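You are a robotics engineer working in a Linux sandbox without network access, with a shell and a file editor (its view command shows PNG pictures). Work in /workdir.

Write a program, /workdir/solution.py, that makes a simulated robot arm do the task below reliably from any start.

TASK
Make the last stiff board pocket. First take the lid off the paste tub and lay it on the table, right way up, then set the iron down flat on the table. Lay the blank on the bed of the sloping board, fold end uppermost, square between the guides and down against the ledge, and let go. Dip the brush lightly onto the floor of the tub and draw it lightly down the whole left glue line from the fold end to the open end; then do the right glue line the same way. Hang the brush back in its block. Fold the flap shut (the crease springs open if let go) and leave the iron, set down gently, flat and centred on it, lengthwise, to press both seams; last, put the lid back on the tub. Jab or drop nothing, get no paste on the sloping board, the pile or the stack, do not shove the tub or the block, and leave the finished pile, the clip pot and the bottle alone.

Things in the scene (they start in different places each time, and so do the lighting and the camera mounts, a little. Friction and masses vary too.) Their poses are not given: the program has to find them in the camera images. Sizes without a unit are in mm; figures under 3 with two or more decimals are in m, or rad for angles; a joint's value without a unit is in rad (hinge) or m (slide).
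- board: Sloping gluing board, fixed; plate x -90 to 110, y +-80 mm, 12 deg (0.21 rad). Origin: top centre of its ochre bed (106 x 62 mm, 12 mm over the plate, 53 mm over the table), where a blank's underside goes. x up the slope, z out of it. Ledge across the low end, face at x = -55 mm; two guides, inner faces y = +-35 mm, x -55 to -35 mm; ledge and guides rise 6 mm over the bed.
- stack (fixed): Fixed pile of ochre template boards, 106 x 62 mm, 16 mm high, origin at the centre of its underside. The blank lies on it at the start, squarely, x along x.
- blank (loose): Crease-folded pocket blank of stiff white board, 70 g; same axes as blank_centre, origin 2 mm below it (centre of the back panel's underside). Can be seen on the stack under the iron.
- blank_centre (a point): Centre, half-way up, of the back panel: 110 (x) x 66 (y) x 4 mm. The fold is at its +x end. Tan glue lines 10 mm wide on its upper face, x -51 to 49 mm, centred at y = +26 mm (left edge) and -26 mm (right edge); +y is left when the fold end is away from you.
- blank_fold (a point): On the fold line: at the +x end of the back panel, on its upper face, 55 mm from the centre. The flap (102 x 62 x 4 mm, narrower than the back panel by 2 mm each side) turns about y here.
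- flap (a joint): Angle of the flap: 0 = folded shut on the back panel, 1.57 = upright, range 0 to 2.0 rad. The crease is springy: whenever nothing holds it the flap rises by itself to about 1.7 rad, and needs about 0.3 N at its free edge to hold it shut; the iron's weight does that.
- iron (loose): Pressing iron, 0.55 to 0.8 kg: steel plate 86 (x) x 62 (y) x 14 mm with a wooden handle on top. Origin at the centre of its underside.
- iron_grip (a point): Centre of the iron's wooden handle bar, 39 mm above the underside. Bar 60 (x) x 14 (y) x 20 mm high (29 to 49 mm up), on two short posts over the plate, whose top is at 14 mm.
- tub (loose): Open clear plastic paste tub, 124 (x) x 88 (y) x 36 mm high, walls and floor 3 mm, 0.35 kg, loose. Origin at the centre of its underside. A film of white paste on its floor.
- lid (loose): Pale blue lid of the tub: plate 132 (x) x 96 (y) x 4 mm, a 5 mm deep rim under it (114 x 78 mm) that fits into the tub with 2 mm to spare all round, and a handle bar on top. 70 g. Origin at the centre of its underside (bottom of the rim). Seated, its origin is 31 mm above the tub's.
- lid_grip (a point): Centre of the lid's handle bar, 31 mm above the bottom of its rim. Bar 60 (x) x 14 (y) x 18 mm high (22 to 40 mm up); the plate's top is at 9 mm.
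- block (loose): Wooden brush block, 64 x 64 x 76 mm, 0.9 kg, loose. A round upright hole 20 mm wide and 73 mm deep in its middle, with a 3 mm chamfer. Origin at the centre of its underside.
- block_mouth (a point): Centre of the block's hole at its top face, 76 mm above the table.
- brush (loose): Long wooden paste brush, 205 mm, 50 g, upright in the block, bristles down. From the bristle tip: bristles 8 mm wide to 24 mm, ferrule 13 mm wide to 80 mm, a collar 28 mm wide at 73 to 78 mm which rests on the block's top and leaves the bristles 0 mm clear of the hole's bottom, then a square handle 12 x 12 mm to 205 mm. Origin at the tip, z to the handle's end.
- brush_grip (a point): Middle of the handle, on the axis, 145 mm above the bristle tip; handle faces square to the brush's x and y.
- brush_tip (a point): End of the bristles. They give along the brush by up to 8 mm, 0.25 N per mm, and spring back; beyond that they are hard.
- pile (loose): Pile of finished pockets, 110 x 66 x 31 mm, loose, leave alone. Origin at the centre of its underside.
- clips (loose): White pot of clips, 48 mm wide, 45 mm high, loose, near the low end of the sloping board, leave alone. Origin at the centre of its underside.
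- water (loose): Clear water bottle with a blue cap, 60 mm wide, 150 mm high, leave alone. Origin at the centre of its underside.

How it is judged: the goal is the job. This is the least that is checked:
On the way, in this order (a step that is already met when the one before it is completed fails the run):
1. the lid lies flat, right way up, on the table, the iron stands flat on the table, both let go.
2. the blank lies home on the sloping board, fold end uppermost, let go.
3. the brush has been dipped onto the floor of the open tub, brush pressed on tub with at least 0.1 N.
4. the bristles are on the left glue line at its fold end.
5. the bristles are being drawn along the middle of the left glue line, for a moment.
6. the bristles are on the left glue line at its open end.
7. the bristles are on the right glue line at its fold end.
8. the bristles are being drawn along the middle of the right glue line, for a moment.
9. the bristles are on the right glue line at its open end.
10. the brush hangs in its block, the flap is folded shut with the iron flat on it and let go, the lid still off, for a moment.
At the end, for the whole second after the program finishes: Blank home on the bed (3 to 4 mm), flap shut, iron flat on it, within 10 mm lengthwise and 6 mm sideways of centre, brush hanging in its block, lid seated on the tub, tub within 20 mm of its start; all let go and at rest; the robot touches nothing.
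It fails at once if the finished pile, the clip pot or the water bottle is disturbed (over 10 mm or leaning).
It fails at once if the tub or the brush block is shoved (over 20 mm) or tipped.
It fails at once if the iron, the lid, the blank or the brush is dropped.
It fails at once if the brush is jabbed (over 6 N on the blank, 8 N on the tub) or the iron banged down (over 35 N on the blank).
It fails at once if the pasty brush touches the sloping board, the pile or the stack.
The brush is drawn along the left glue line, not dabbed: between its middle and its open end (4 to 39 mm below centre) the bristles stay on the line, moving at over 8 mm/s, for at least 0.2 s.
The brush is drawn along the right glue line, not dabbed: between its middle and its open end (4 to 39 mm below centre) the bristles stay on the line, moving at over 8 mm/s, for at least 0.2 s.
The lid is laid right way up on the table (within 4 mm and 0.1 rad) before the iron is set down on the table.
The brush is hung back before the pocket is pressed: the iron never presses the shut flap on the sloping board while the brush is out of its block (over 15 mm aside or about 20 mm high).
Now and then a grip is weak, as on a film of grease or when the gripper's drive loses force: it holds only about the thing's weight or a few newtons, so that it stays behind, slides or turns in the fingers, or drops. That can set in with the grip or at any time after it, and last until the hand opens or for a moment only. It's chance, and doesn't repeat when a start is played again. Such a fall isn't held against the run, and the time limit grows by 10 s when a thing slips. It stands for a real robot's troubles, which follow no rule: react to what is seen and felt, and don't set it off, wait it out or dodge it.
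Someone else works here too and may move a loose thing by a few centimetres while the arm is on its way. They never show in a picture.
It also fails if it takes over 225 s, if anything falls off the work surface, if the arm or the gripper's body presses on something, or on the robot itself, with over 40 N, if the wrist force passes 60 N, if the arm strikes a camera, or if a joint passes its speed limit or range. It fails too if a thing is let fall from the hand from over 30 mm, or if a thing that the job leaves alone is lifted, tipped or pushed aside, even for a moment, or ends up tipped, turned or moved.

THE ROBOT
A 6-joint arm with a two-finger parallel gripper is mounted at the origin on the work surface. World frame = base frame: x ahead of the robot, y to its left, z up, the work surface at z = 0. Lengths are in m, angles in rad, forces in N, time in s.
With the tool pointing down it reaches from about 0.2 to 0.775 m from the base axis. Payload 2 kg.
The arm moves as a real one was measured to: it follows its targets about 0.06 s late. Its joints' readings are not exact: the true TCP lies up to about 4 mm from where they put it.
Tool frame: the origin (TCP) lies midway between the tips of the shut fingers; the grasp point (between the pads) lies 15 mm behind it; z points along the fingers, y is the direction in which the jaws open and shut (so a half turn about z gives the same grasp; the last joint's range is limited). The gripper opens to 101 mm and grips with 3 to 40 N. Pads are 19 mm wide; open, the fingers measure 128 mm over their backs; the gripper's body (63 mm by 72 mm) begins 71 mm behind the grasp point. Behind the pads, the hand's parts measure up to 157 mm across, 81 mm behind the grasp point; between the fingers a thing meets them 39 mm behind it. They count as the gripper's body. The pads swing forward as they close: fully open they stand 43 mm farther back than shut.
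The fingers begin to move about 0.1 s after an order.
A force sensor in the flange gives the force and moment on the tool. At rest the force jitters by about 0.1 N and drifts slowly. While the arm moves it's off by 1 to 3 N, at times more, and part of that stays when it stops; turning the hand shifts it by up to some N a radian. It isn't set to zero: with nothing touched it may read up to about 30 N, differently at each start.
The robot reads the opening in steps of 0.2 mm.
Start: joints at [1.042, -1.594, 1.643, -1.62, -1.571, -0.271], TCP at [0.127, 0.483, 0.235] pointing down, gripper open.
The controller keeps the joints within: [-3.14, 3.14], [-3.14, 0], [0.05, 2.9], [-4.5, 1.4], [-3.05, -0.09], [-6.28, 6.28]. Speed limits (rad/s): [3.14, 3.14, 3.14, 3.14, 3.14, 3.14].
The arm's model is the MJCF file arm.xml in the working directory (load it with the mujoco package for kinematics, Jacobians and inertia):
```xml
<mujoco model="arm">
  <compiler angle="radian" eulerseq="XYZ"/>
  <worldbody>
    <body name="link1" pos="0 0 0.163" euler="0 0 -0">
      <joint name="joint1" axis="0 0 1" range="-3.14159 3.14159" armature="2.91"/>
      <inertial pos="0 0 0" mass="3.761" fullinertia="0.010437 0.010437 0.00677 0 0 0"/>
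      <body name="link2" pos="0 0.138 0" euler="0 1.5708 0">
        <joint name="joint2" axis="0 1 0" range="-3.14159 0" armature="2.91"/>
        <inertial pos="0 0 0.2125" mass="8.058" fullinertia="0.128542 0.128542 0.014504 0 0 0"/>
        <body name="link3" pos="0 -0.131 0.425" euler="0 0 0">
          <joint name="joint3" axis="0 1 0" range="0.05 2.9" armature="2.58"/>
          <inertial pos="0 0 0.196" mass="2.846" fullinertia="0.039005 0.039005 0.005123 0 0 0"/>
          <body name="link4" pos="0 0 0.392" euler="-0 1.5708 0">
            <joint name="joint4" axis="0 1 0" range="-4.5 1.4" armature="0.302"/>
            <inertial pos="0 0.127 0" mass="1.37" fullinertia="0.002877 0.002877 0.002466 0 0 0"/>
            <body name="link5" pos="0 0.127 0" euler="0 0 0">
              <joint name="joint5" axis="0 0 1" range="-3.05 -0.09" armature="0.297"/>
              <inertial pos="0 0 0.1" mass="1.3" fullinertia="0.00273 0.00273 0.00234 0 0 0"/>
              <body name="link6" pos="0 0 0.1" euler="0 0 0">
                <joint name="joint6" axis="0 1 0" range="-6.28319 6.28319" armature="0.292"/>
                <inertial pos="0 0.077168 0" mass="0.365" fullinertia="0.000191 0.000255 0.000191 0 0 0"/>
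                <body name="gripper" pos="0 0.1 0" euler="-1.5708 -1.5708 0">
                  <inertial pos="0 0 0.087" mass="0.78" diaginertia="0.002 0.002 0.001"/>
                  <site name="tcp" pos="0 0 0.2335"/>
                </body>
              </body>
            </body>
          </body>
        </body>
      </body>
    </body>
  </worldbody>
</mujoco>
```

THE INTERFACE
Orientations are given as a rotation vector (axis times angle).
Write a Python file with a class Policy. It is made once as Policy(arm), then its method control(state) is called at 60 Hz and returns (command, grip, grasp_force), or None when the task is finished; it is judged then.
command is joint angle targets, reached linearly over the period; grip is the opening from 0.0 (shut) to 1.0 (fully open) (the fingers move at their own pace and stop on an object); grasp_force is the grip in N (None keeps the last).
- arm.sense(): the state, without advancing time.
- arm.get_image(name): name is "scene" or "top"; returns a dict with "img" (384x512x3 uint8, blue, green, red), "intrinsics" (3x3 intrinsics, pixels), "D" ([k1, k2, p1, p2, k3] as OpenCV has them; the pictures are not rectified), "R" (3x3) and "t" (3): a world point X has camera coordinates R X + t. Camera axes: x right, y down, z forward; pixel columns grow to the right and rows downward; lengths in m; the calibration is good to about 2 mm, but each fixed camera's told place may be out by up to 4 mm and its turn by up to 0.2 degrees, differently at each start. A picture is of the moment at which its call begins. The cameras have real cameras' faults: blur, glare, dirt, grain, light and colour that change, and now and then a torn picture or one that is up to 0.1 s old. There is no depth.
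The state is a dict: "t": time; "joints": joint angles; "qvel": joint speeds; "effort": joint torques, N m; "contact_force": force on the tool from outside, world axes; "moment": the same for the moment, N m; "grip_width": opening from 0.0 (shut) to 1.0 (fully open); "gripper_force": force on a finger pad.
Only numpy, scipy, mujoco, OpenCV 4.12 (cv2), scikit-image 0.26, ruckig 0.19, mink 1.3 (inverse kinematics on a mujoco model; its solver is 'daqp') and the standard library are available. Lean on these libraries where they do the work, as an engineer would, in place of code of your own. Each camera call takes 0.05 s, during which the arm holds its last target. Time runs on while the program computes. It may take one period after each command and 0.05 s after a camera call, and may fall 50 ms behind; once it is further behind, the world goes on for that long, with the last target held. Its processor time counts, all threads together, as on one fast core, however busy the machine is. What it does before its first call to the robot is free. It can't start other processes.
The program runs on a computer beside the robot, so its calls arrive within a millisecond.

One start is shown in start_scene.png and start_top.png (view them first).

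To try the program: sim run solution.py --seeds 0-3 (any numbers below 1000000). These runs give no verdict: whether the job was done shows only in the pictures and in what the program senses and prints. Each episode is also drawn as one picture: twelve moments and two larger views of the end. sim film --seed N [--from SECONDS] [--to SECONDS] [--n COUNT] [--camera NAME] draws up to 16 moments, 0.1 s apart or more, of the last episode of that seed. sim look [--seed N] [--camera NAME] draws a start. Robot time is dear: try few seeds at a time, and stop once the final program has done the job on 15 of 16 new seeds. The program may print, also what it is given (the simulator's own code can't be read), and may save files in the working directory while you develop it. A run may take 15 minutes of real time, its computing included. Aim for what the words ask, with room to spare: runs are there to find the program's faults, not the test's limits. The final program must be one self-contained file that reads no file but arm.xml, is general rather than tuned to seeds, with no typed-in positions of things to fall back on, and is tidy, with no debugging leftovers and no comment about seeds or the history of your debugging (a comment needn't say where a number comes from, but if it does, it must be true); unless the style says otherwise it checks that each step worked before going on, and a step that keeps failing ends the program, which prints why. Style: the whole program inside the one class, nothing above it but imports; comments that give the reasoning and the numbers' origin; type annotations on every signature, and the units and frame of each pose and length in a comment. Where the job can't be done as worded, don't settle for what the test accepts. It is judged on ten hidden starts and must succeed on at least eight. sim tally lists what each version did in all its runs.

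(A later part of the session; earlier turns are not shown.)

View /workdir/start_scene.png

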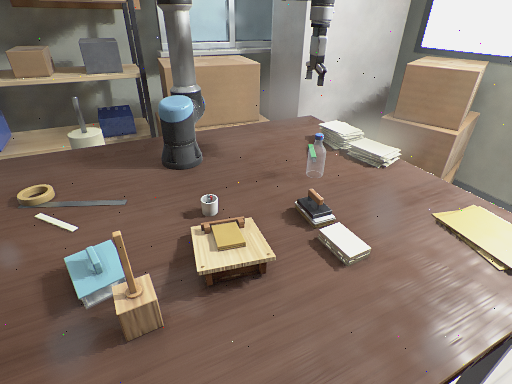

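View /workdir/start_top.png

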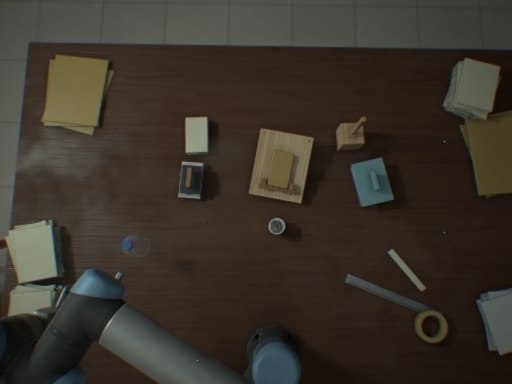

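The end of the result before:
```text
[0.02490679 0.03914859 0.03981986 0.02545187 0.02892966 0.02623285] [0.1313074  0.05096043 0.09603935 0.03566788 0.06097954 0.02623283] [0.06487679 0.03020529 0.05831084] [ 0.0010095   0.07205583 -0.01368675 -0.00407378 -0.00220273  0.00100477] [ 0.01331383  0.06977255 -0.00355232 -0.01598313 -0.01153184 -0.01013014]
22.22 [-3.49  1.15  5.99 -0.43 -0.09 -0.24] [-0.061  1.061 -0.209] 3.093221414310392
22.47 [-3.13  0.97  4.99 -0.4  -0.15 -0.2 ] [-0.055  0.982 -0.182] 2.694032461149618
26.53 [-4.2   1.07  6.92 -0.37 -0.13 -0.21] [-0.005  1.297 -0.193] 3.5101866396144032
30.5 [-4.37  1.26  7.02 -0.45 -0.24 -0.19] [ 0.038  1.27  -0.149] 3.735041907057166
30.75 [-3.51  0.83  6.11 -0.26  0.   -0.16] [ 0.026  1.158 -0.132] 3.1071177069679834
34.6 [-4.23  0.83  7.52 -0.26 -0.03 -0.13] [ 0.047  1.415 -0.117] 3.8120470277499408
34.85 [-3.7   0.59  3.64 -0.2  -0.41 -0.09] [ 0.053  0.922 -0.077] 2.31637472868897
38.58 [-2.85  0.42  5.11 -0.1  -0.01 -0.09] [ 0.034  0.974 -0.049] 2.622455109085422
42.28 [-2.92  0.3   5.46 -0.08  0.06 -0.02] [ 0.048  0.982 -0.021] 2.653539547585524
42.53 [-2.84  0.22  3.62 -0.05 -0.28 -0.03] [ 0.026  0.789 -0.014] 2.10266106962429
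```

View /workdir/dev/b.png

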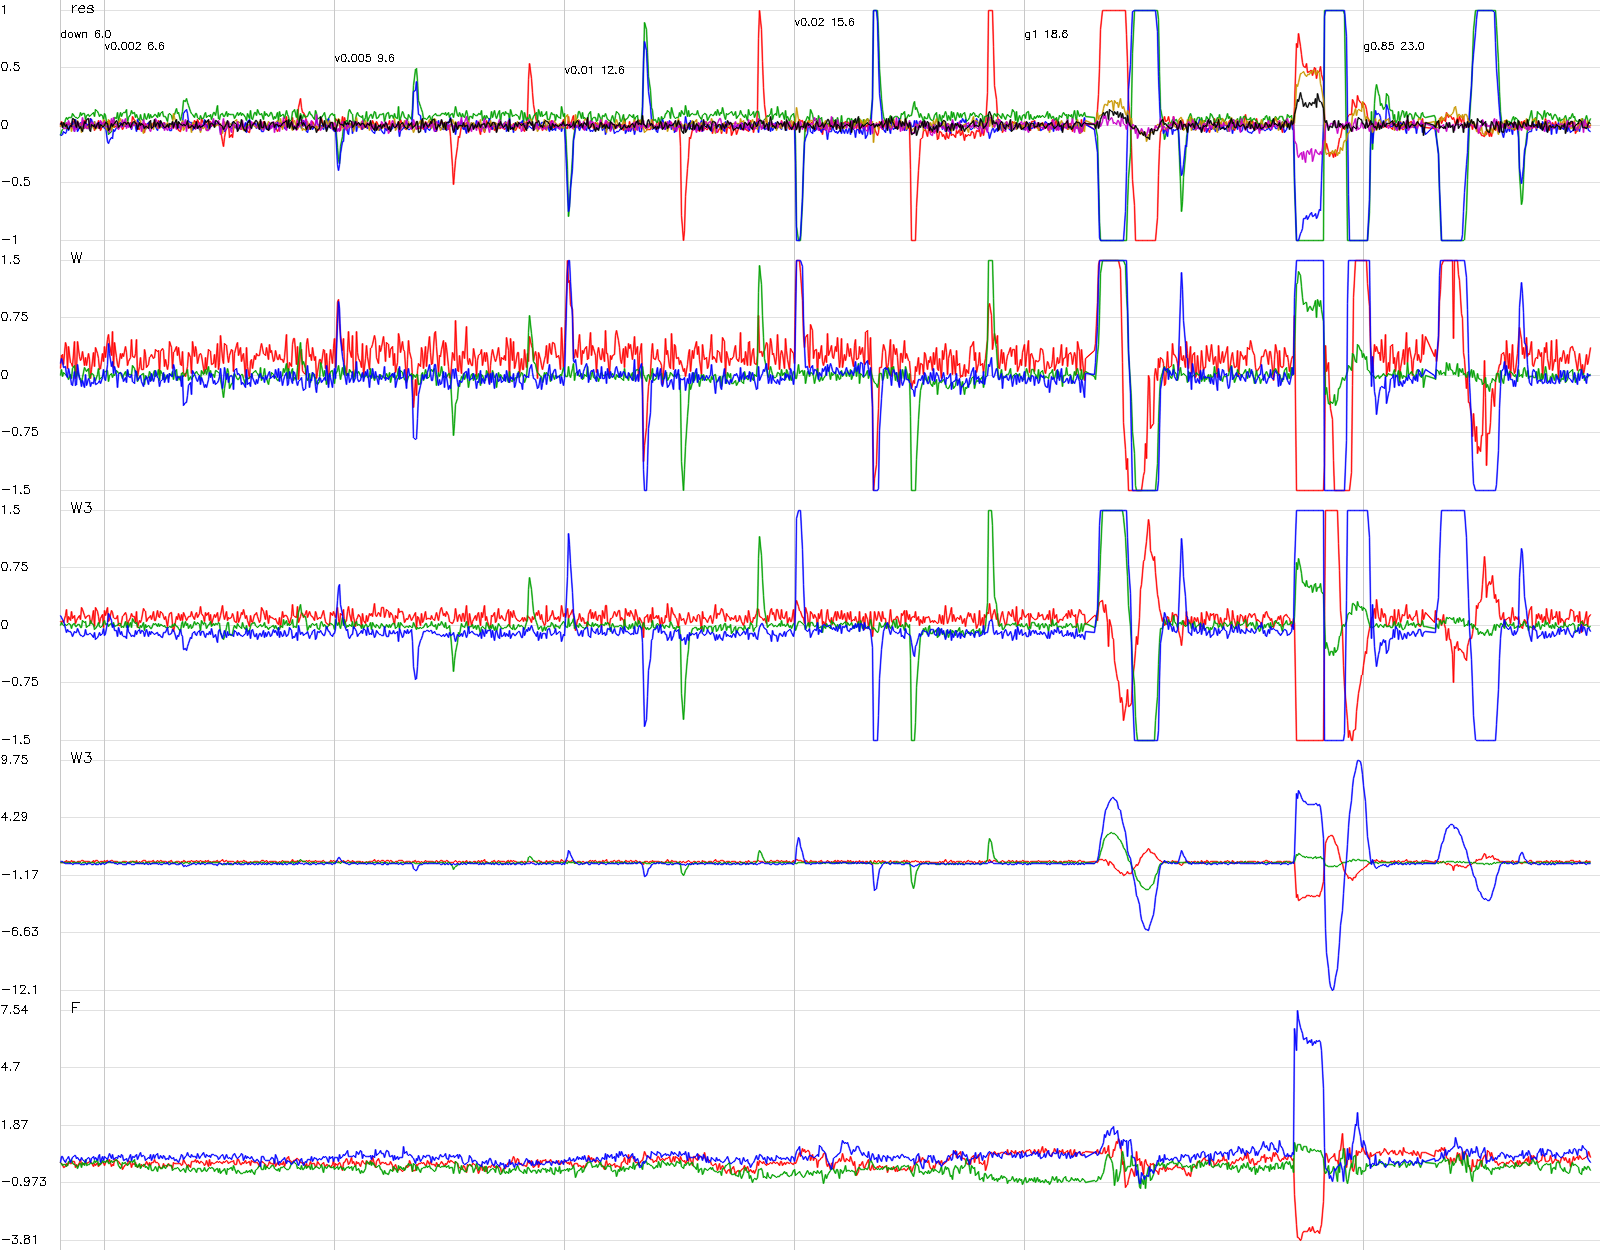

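```bash
cd /workdir/dev; cat > vis.py <<'E'
import cv2, mujoco, numpy as np
from scipy.ndimage import maximum_filter
from scipy.optimize import least_squares
from scipy.spatial.transform import Rotation
cv2.setNumThreads(1)
class V:
    SLOPE=np.radians(12)
    BOXES={
     'board':[(-90,110,80,-22,-12),(-53,53,31,-12,0)],
     'stack':[(-53,53,31,0,16)],
     'blank':[(-55,55,33,0,4)],
     'shut':[(-55,55,33,0,4),(-47,55,31,4,8)],
     'iron':[(-43,43,31,0,14),(-30,30,7,29,49)],
     'tub':[(-62,62,44,0,36)],
     'lid':[(-66,66,48,5,9),(-30,30,7,22,40)],
     'block':[(-32,32,32,0,76)],
     'brush':[(-6,6,6,80,205)],
     'pile':[(-55,55,33,0,31)],
    }
    @staticmethod
    def pose(x=0.,y=0.,z=0.,yaw=0.,pitch=0.,roll=0.):
        a=np.stack(np.broadcast_arrays(x,y,z,yaw,pitch,roll),-1).astype(float)
        T=np.zeros(a.shape[:-1]+(4,4)); T[...,:3,3]=a[...,:3]; T[...,3,3]=1
        T[...,:3,:3]=Rotation.from_euler('ZYX',a[...,3:]).as_matrix()
        return T
    @staticmethod
    def apply(T,P): return P@T[:3,:3].T+T[:3,3]
    def boxes(self,name,at=np.eye(4)):
        return [(at@self.pose((a+b)/2e3,0,(c+d)/2e3),np.array([(b-a)/2,w,(d-c)/2])/1e3) for a,b,w,c,d in self.BOXES[name]]
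    def edges(self,boxes,length=.024):
        out=[]
        for T,h in boxes:
            for ax in range(3):
                if h[ax]<.005: continue
                n=max(1,round(2*h[ax]/length)); s=np.linspace(-1,1,n+1)*(1-.002/h[ax])
                for a in (-1,1):
                    for b in (-1,1):
                        P=self.apply(T,np.roll(np.c_[s,0*s+a,0*s+b],ax,1)*h)
                        out.append(np.stack([P[:-1],P[1:]],1))
        return np.concatenate(out)
    def ring(self,r,z,n=8):
        a=np.arange(n+1)*2*np.pi/n; P=np.c_[r*np.cos(a),r*np.sin(a),0*a+z]
        return np.stack([P[:-1],P[1:]],1)
    def view(self,shots):
        v=dict(shots[0]); img=np.median([s['img'] for s in shots],0).astype(np.float32)
        med=cv2.medianBlur(img,3); k=np.ones((3,3),np.uint8); k[1,1]=0
        img=np.clip(img,cv2.erode(img,k),cv2.dilate(img,k))
        v['raw']=img
        level=cv2.GaussianBlur(img.mean(2),(0,0),20)[...,None]
        img=img/(level+15)
        v['fine']=cv2.GaussianBlur(img,(0,0),.6); v['coarse']=cv2.GaussianBlur(img,(0,0),1.3)
        T=np.eye(4); T[:3,:3]=v['R']; T[:3,3]=v['t']; v['T']=T; v['eye']=np.linalg.inv(T)[:3,3]
        return v
    def project(self,v,P):
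        C=self.apply(v['T'],P.reshape(-1,3)); x,y=C[:,0]/C[:,2],C[:,1]/C[:,2]
        k1,k2,p1,p2,k3=v['D']; r=x*x+y*y; g=1+r*(k1+r*(k2+r*k3)); K=v['intrinsics']
        u=K[0,0]*(x*g+2*p1*x*y+p2*(r+2*x*x))+K[0,2]; w=K[1,1]*(y*g+p1*(r+2*y*y)+2*p2*x*y)+K[1,2]
        return np.stack([u,w],-1).reshape(P.shape[:-1]+(2,)).astype(np.float32)
    def hidden(self,eye,P,boxes):
        out=np.zeros(len(P),bool)
        for T,h in boxes:
            o=(P-T[:3,3])@T[:3,:3]; d=(eye-P)@T[:3,:3]+1e-12; h=h-.0002
            a,b=(-h-o)/d,(h-o)/d; far=np.maximum(a,b).min(1)
            out|=(np.minimum(a,b).max(1)<far)&(far>0)
        return out
    def evidence(self,v,E,poses,layer='fine'):
        P=(E.reshape(-1,3)@poses[:,:3,:3].transpose(0,2,1)+poses[:,None,:3,3]).reshape(len(poses),-1,2,3)
        uv=self.project(v,P); d=uv[:,:,1]-uv[:,:,0]; L=np.linalg.norm(d,axis=-1)+1e-6
        n=d[...,::-1]*np.float32([1,-1])/L[...,None]*(.6 if layer=='fine' else 1.2)
        g=0
        for s in (.125,.375,.625,.875):
            c=uv[:,:,0]+s*d
            g=g+cv2.remap(v[layer],c+n,None,cv2.INTER_CUBIC,borderMode=cv2.BORDER_REPLICATE)-cv2.remap(v[layer],c-n,None,cv2.INTER_CUBIC,borderMode=cv2.BORDER_REPLICATE)
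        m=np.linalg.norm(g,axis=-1)/4
        return m/(m+.25),L
    def visible(self,v,E,boxes,T,others=()):
        blockers=[(T@B,h) for B,h in boxes]+list(others)
        P=self.apply(T,np.concatenate([E[:,0]*.75+E[:,1]*.25,E[:,0]*.25+E[:,1]*.75]))
        return E[~self.hidden(v['eye'],P,blockers).reshape(2,-1).any(0)]
    def refine(self,views,model,T,others=(),start=.003,stop=.0002):
        E,boxes=model; size=np.linalg.norm(E[...,:2],axis=-1).mean()
        grid=np.stack(np.meshgrid(*[[0,-1,1]]*3,indexing='ij'),-1).reshape(-1,3)
        step=start; T=T.copy()
        while step>stop:
            seen=[self.visible(v,E,boxes,T,others) for v in views]
            for _ in range(4):
                D=self.pose(grid[:,0]*step,grid[:,1]*step,0,grid[:,2]*step/size)
                P=D@T; P[:,:3,3]=T[:3,3]+D[:,:3,3]
                num=den=1e-9
                for v,e in zip(views,seen):
                    if len(e):
                        m,L=self.evidence(v,e,P,'coarse' if step>.002 else 'fine'); num=num+m@L[0]; den+=L[0].sum()
                sc=num/den; k=int(np.argmax(sc)); T=P[k]
                if k==0: break
            step/=2
        return T,float(np.max(sc))
    RES=.003; PLANE=.04; BINS=24
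    def edge_maps(self,v,lo,hi):
        X,Y=np.meshgrid(np.arange(lo[0],hi[0],self.RES),np.arange(lo[1],hi[1],self.RES))
        uv=self.project(v,np.stack([X,Y,0*X+self.PLANE],-1))
        img=cv2.remap(v['fine'],uv,None,cv2.INTER_LINEAR,borderMode=cv2.BORDER_REPLICATE)
        gx,gy=cv2.Sobel(img,-1,1,0,scale=.25),cv2.Sobel(img,-1,0,1,scale=.25)
        maps=[]
        for a in np.arange(self.BINS)*np.pi/self.BINS:
            k=np.zeros((11,11),np.float32); s=np.linspace(-4.5,4.5,10)
            np.add.at(k,(np.rint(5+s*np.sin(a)).astype(int),np.rint(5+s*np.cos(a)).astype(int)),.1)
            g=cv2.filter2D(cv2.addWeighted(gx,-np.sin(a),gy,np.cos(a),0),-1,k)
            m=np.sqrt(cv2.transform(g*g,np.ones((1,3),np.float32))); m=m/(m+.25)
            maps.append(cv2.dilate(m,np.ones((2,2),np.uint8))*.5+m*.5-.5*cv2.blur(m,(9,9)))
        return maps
    def sweep(self,views,maps,lo,model,rest,yaws,n=8):
        E,boxes=model; shape=maps[0][0].shape; mid=np.array(lo)+np.array(shape[::-1])*self.RES/2
        E=E[np.abs(E[:,0,2]-E[:,1,2])<.004]
        vol=[]
        for yaw in yaws:
            T=self.pose(*mid,0,yaw)@rest; acc=np.zeros(shape,np.float32); cnt=0
            for v,M in zip(views,maps):
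                eye=v['eye']; P=self.apply(T,self.visible(v,E,boxes,T))
                k=(eye[2]-self.PLANE)/(eye[2]-P[...,2:]); Q=eye[:2]+k*(P[...,:2]-eye[:2]); d=Q[:,1]-Q[:,0]
                b=np.rint(np.arctan2(d[:,1],d[:,0])/np.pi*self.BINS).astype(int)%self.BINS
                k=k.mean((1,2)); o=(Q.mean(1)-lo+k[:,None]*(lo-mid))/self.RES
                for i in range(len(P)):
                    acc+=cv2.warpAffine(M[b[i]],np.array([[k[i],0,o[i,0]],[0,k[i],o[i,1]]]),shape[::-1],flags=cv2.INTER_NEAREST|cv2.WARP_INVERSE_MAP)
                cnt+=len(P)
            vol.append(acc/cnt)
        vol=np.array(vol); best=vol.max(0)
        iy,ix=np.nonzero(best==cv2.dilate(best,np.ones((9,9),np.uint8))); o=np.argsort(-best[iy,ix])[:n]
        return [(self.pose(lo[0]+ix[i]*self.RES,lo[1]+iy[i]*self.RES,0,yaws[vol[:,iy[i],ix[i]].argmax()])@rest,best[iy[i],ix[i]]) for i in o]
E
cat > t1.py <<'E'
import pickle,sys,time,glob
from vis import *
v=V(); ims=[]
def mk(b,l=.024): return v.edges(b,l),b
parts={'board':(v.boxes('board'),v.pose(z=.053,pitch=-v.SLOPE),48),
 'lid':(v.boxes('lid'),v.pose(z=.031),24),
 'iron':(v.boxes('iron')+v.boxes('blank',v.pose(z=-.008)),v.pose(z=.024),24),
 'block':(v.boxes('block'),v.pose(),12),
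 'pile':(v.boxes('pile'),v.pose(),24)}
for f in sorted(glob.glob('starts/*.pkl')):
    d=pickle.load(open(f,'rb')); t0=time.time()
    views=[v.view(d[c][:3]) for c in ('top','scene')]
    lo=np.array([.15,-.5]);hi=np.array([.8,.5])
    maps=[v.edge_maps(w,lo,hi) for w in views]; t1=time.time()
    found={}; print(f[-7:-4],end=' ')
    for n,(b,rest,ny) in parts.items():
        c=v.sweep(views,maps,lo,mk(b,.04),rest,np.arange(ny)*np.pi/24)
        c=[x for x in c if all(np.linalg.norm(x[0][:2,3]-T[:2,3])>(.11 if k=='board' else .07) for k,T in found.items())]
        T,s=v.refine(views,mk(b),c[0][0]); found[n]=T
        A,sa=v.refine(views[:1],mk(b),T);B,sb=v.refine(views[1:],mk(b),T)
        dy=np.degrees(np.arctan2(*(np.linalg.inv(A)@B)[[1,0],0]))
        print('|%s %.2f/%.2f s%.2f,%.2f d(%4.1f %4.1f %4.1f)'%(n[:3],c[0][1],c[1][1] if len(c)>1 else 0,sa,sb,*(B-A)[:2,3]*1e3,dy),end='')
    print(' %.1f %.1f'%(t1-t0,time.time()-t1))
    row=[]
    for w,(y0,y1,x0,x1) in zip(views,[(100,240,140,400),(160,360,50,410)]):
        z=520/(x1-x0); im=cv2.resize(w['raw'].astype(np.uint8)[y0:y1,x0:x1],None,fx=z,fy=z)
        for n,T in found.items():
            b=parts[n][0]; P=(v.project(w,v.apply(T,v.visible(w,*mk(b),T)))-[x0,y0]+.5)*z-.5
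            cv2.polylines(im,(P*16).astype(np.int32),False,(0,255,0),1,cv2.LINE_AA,4)
        row.append(im[:280])
    ims.append(np.hstack(row))
cv2.imwrite('a.png',np.vstack([np.hstack(ims[i:i+2]) for i in range(0,12,2)]))
cv2.imwrite('b.png',np.vstack([np.hstack(ims[i:i+2]) for i in range(12,24,2)]))
E
OMP_NUM_THREADS=1 python3 t1.py
```

View /workdir/dev/a.png

```text
000 |boa 0.38/0.29 s0.64,0.68 d(-9.4 -0.7 -0.2)|lid 0.36/0.33 s0.59,0.65 d(-12.8  4.5  0.4)|iro 0.45/0.30 s0.71,0.51 d( 1.5 -3.7 -0.0)|blo 0.40/0.29 s0.60,0.58 d(-9.8 -1.5 -1.1)|pil 0.51/0.37 s0.66,0.65 d(-8.2  0.4 -1.3) 0.3 2.5
001 |boa 0.34/0.28 s0.60,0.59 d( 3.8 -10.1  0.2)|lid 0.35/0.32 s0.66,0.59 d( 5.2 -8.3  0.8)|iro 0.36/0.29 s0.66,0.62 d( 8.3 -7.5  0.5)|blo 0.37/0.26 s0.57,0.58 d( 3.8 -10.1 -2.2)|pil 0.45/0.28 s0.73,0.64 d( 4.9 -7.5 -0.8) 0.2 1.7
002 |boa 0.45/0.33 s0.64,0.70 d(-6.0  1.1 -0.2)|lid 0.42/0.30 s0.67,0.63 d(-8.3  0.8  0.4)|iro 0.39/0.30 s0.72,0.54 d(-2.6  1.9  0.0)|blo 0.45/0.28 s0.66,0.63 d(-6.8  2.3  0.5)|pil 0.52/0.37 s0.77,0.63 d(-6.4 -0.8 -1.7) 0.2 1.7
003 |boa 0.44/0.30 s0.62,0.67 d(-1.1  2.3 -0.2)|lid 0.46/0.31 s0.65,0.66 d(-2.2  1.1 -0.0)|iro 0.40/0.33 s0.69,0.59 d( 1.5  3.8  0.5)|blo 0.45/0.33 s0.61,0.50 d(-3.0  2.2  1.6)|pil 0.52/0.00 s0.73,0.66 d(-1.1  3.0  0.0) 0.2 2.5
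004 |boa 0.45/0.32 s0.63,0.69 d(-1.1  1.9  0.0)|lid 0.41/0.31 s0.65,0.61 d(-4.1  5.6  0.4)|iro 0.41/0.29 s0.70,0.58 d( 2.3  0.8  0.5)|blo 0.46/0.27 s0.62,0.56 d( 0.4  2.3  1.6)|pil 0.51/0.00 s0.70,0.57 d(-1.5  4.1  0.8) 0.1 2.1
005 |boa 0.42/0.24 s0.58,0.64 d( 1.5 -0.8 -0.0)|lid 0.44/0.34 s0.63,0.60 d( 1.5 -1.1  1.2)|iro 0.39/0.28 s0.58,0.60 d( 1.9 -1.9  0.5)|blo 0.42/0.31 s0.56,0.61 d( 0.4  0.0 -1.1)|pil 0.52/0.00 s0.61,0.69 d( 3.0 -1.9  0.0) 0.2 2.8
006 |boa 0.43/0.27 s0.62,0.65 d( 1.9  3.0 -0.2)|lid 0.45/0.33 s0.62,0.59 d( 2.2 -0.7  0.0)|iro 0.39/0.32 s0.64,0.57 d( 2.2  1.1 -2.0)|blo 0.48/0.30 s0.66,0.60 d( 0.8  1.9  1.1)|pil 0.50/0.00 s0.77,0.56 d( 3.4  1.1  0.4) 0.2 2.5
007 |boa 0.48/0.28 s0.66,0.67 d(-0.4  2.3 -0.2)|lid 0.43/0.29 s0.67,0.67 d(-1.1  4.9 -0.4)|iro 0.46/0.28 s0.72,0.58 d(-2.2  1.1 -0.0)|blo 0.45/0.28 s0.63,0.55 d(-1.9  1.9 -0.5)|pil 0.53/0.29 s0.69,0.62 d( 1.1  1.9 -0.4) 0.2 2.6
008 |boa 0.45/0.29 s0.69,0.66 d( 5.2  0.0 -0.2)|lid 0.41/0.30 s0.67,0.58 d( 6.4  3.4  0.8)|iro 0.39/0.30 s0.64,0.56 d( 7.1 -0.4  1.0)|blo 0.45/0.35 s0.65,0.65 d( 3.4  1.1  1.6)|pil 0.52/0.30 s0.78,0.60 d( 3.4 -2.3  0.4) 0.2 2.2
009 |boa 0.38/0.23 s0.47,0.65 d(-7.9  0.0 -0.2)|lid 0.38/0.28 s0.57,0.55 d(-6.0 -0.7 -0.0)|iro 0.36/0.26 s0.53,0.61 d(-9.4  2.6 -0.5)|blo 0.38/0.29 s0.52,0.64 d(-7.1  0.8 -1.6)|pil 0.39/0.30 s0.54,0.54 d(-7.5  2.3 -0.4) 0.2 1.8
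010 |boa 0.47/0.30 s0.61,0.70 d( 0.8  3.4  0.0)|lid 0.41/0.32 s0.65,0.63 d(-1.9  4.5  0.8)|iro 0.44/0.30 s0.70,0.54 d( 3.0  2.6 -0.5)|blo 0.46/0.27 s0.64,0.66 d( 0.8  1.5  0.5)|pil 0.51/0.00 s0.70,0.63 d( 1.5  3.8 -0.8) 0.2 2.5
011 |boa 0.36/0.24 s0.37,0.69 d( 3.0 -1.5 -0.2)|lid 0.36/0.25 s0.37,0.57 d( 1.5 -3.0  0.8)|iro 0.27/0.25 s0.27,0.56 d( 2.2 -1.1 -0.5)|blo 0.43/0.27 s0.42,0.60 d( 3.7 -0.8 -1.1)|pil 0.43/0.00 s0.39,0.66 d( 1.5 -2.6 -0.8) 0.2 2.1
012 |boa 0.41/0.23 s0.63,0.54 d( 3.8 -3.0 -0.2)|lid 0.38/0.29 s0.65,0.55 d( 5.6 -4.5  0.0)|iro 0.38/0.30 s0.68,0.43 d( 3.4 -1.5 -2.0)|blo 0.43/0.27 s0.57,0.62 d( 2.2  0.0  1.1)|pil 0.45/0.00 s0.69,0.61 d( 2.2 -4.1 -0.4) 0.2 1.7
013 |boa 0.42/0.24 s0.61,0.67 d(-5.6 -0.8 -0.2)|lid 0.40/0.28 s0.65,0.64 d(-4.5 -0.4 -0.4)|iro 0.38/0.29 s0.66,0.52 d(-4.9  0.4  0.5)|blo 0.44/0.27 s0.58,0.60 d(-7.5  1.5  0.5)|pil 0.49/0.00 s0.70,0.61 d(-4.9 -1.9 -0.4) 0.2 2.0
014 |boa 0.45/0.24 s0.63,0.62 d( 0.4 -2.2 -0.2)|lid 0.43/0.31 s0.67,0.50 d( 2.3  1.9  3.2)|iro 0.39/0.29 s0.55,0.59 d( 1.9 -1.1  3.1)|blo 0.44/0.33 s0.55,0.59 d( 0.4 -1.9 -1.6)|pil 0.55/0.40 s0.69,0.69 d(-0.8 -2.6  0.4) 0.2 1.8
015 |boa 0.42/0.26 s0.66,0.64 d( 0.7 -4.1  0.0)|lid 0.44/0.33 s0.66,0.57 d( 1.9 -4.5 -0.8)|iro 0.40/0.30 s0.60,0.55 d(-0.4 -2.6 -1.5)|blo 0.43/0.28 s0.63,0.62 d(-0.4 -3.0 -0.0)|pil 0.50/0.34 s0.73,0.67 d( 1.1 -3.8 -0.0) 0.2 2.2
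016 |boa 0.34/0.23 s0.61,0.57 d( 6.4  5.2 -0.2)|lid 0.39/0.31 s0.68,0.60 d( 6.7  5.2 -0.4)|iro 0.37/0.29 s0.69,0.49 d( 7.1  6.8  0.0)|blo 0.41/0.27 s0.61,0.50 d( 5.2  7.5 -1.1)|pil 0.46/0.29 s0.66,0.58 d( 4.9  3.4 -0.0) 0.2 2.4
017 |boa 0.38/0.26 s0.62,0.65 d( 6.7 -5.6 -0.2)|lid 0.35/0.27 s0.61,0.60 d( 6.4 -7.1  1.2)|iro 0.34/0.29 s0.63,0.57 d( 7.1 -7.1  1.5)|blo 0.40/0.28 s0.59,0.59 d( 6.8 -5.3 -1.6)|pil 0.36/0.31 s0.67,0.46 d( 9.4 -6.4  0.4) 0.2 2.7
018 |boa 0.39/0.25 s0.48,0.65 d( 3.8 -1.1 -0.5)|lid 0.40/0.28 s0.53,0.56 d( 4.5 -2.6  0.4)|iro 0.34/0.29 s0.53,0.56 d( 5.6 -2.3  1.5)|blo 0.44/0.23 s0.53,0.57 d( 3.0 -0.4 -1.1)|pil 0.44/0.32 s0.50,0.61 d( 6.0 -1.9 -0.4) 0.2 2.0
019 |boa 0.42/0.29 s0.66,0.69 d(-5.3 -3.0 -0.2)|lid 0.42/0.35 s0.66,0.63 d(-7.1 -3.0  0.4)|iro 0.39/0.35 s0.63,0.59 d(-3.0 -1.9 -0.0)|blo 0.42/0.33 s0.60,0.52 d(-4.5 -2.6 -1.6)|pil 0.54/0.00 s0.76,0.66 d(-4.9 -3.8 -0.0) 0.2 2.5
020 |boa 0.48/0.30 s0.62,0.68 d( 0.8  0.7 -0.2)|lid 0.45/0.33 s0.64,0.57 d( 0.4  1.5  0.4)|iro 0.39/0.29 s0.58,0.58 d( 3.4 -0.8  0.5)|blo 0.46/0.27 s0.59,0.57 d(-0.0  2.3 -0.5)|pil 0.52/0.39 s0.72,0.63 d( 2.3  0.4 -1.7) 0.2 2.2
021 |boa 0.39/0.28 s0.61,0.62 d(-7.9 -3.4  0.0)|lid 0.39/0.27 s0.63,0.53 d(-8.3 -7.5  0.4)|iro 0.32/0.26 s0.62,0.32 d( 6.0 -6.0 -0.5)|blo 0.36/0.30 s0.64,0.39 d(-9.0 -1.5 -1.1)|pil 0.48/0.35 s0.64,0.61 d(-7.1 -6.4 -0.0) 0.2 2.4
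022 |boa 0.41/0.28 s0.62,0.65 d(-1.1  3.4 -0.5)|lid 0.39/0.29 s0.62,0.54 d( 1.5  4.1 -0.0)|iro 0.37/0.34 s0.62,0.51 d(-0.8  2.6 -4.1)|blo 0.45/0.35 s0.62,0.60 d(-0.8  2.3 -0.5)|pil 0.50/0.35 s0.71,0.67 d(-1.5  4.5  1.3) 0.2 1.8
023 |boa 0.44/0.30 s0.61,0.71 d(-1.9  5.2 -0.5)|lid 0.41/0.30 s0.67,0.65 d(-3.8  6.4 -0.0)|iro 0.38/0.28 s0.70,0.50 d( 0.0  5.6 -0.5)|blo 0.45/0.29 s0.61,0.58 d(-2.3  6.0 -1.1)|pil 0.53/0.36 s0.68,0.62 d(-0.4  4.1  0.0) 0.2 1.7
```

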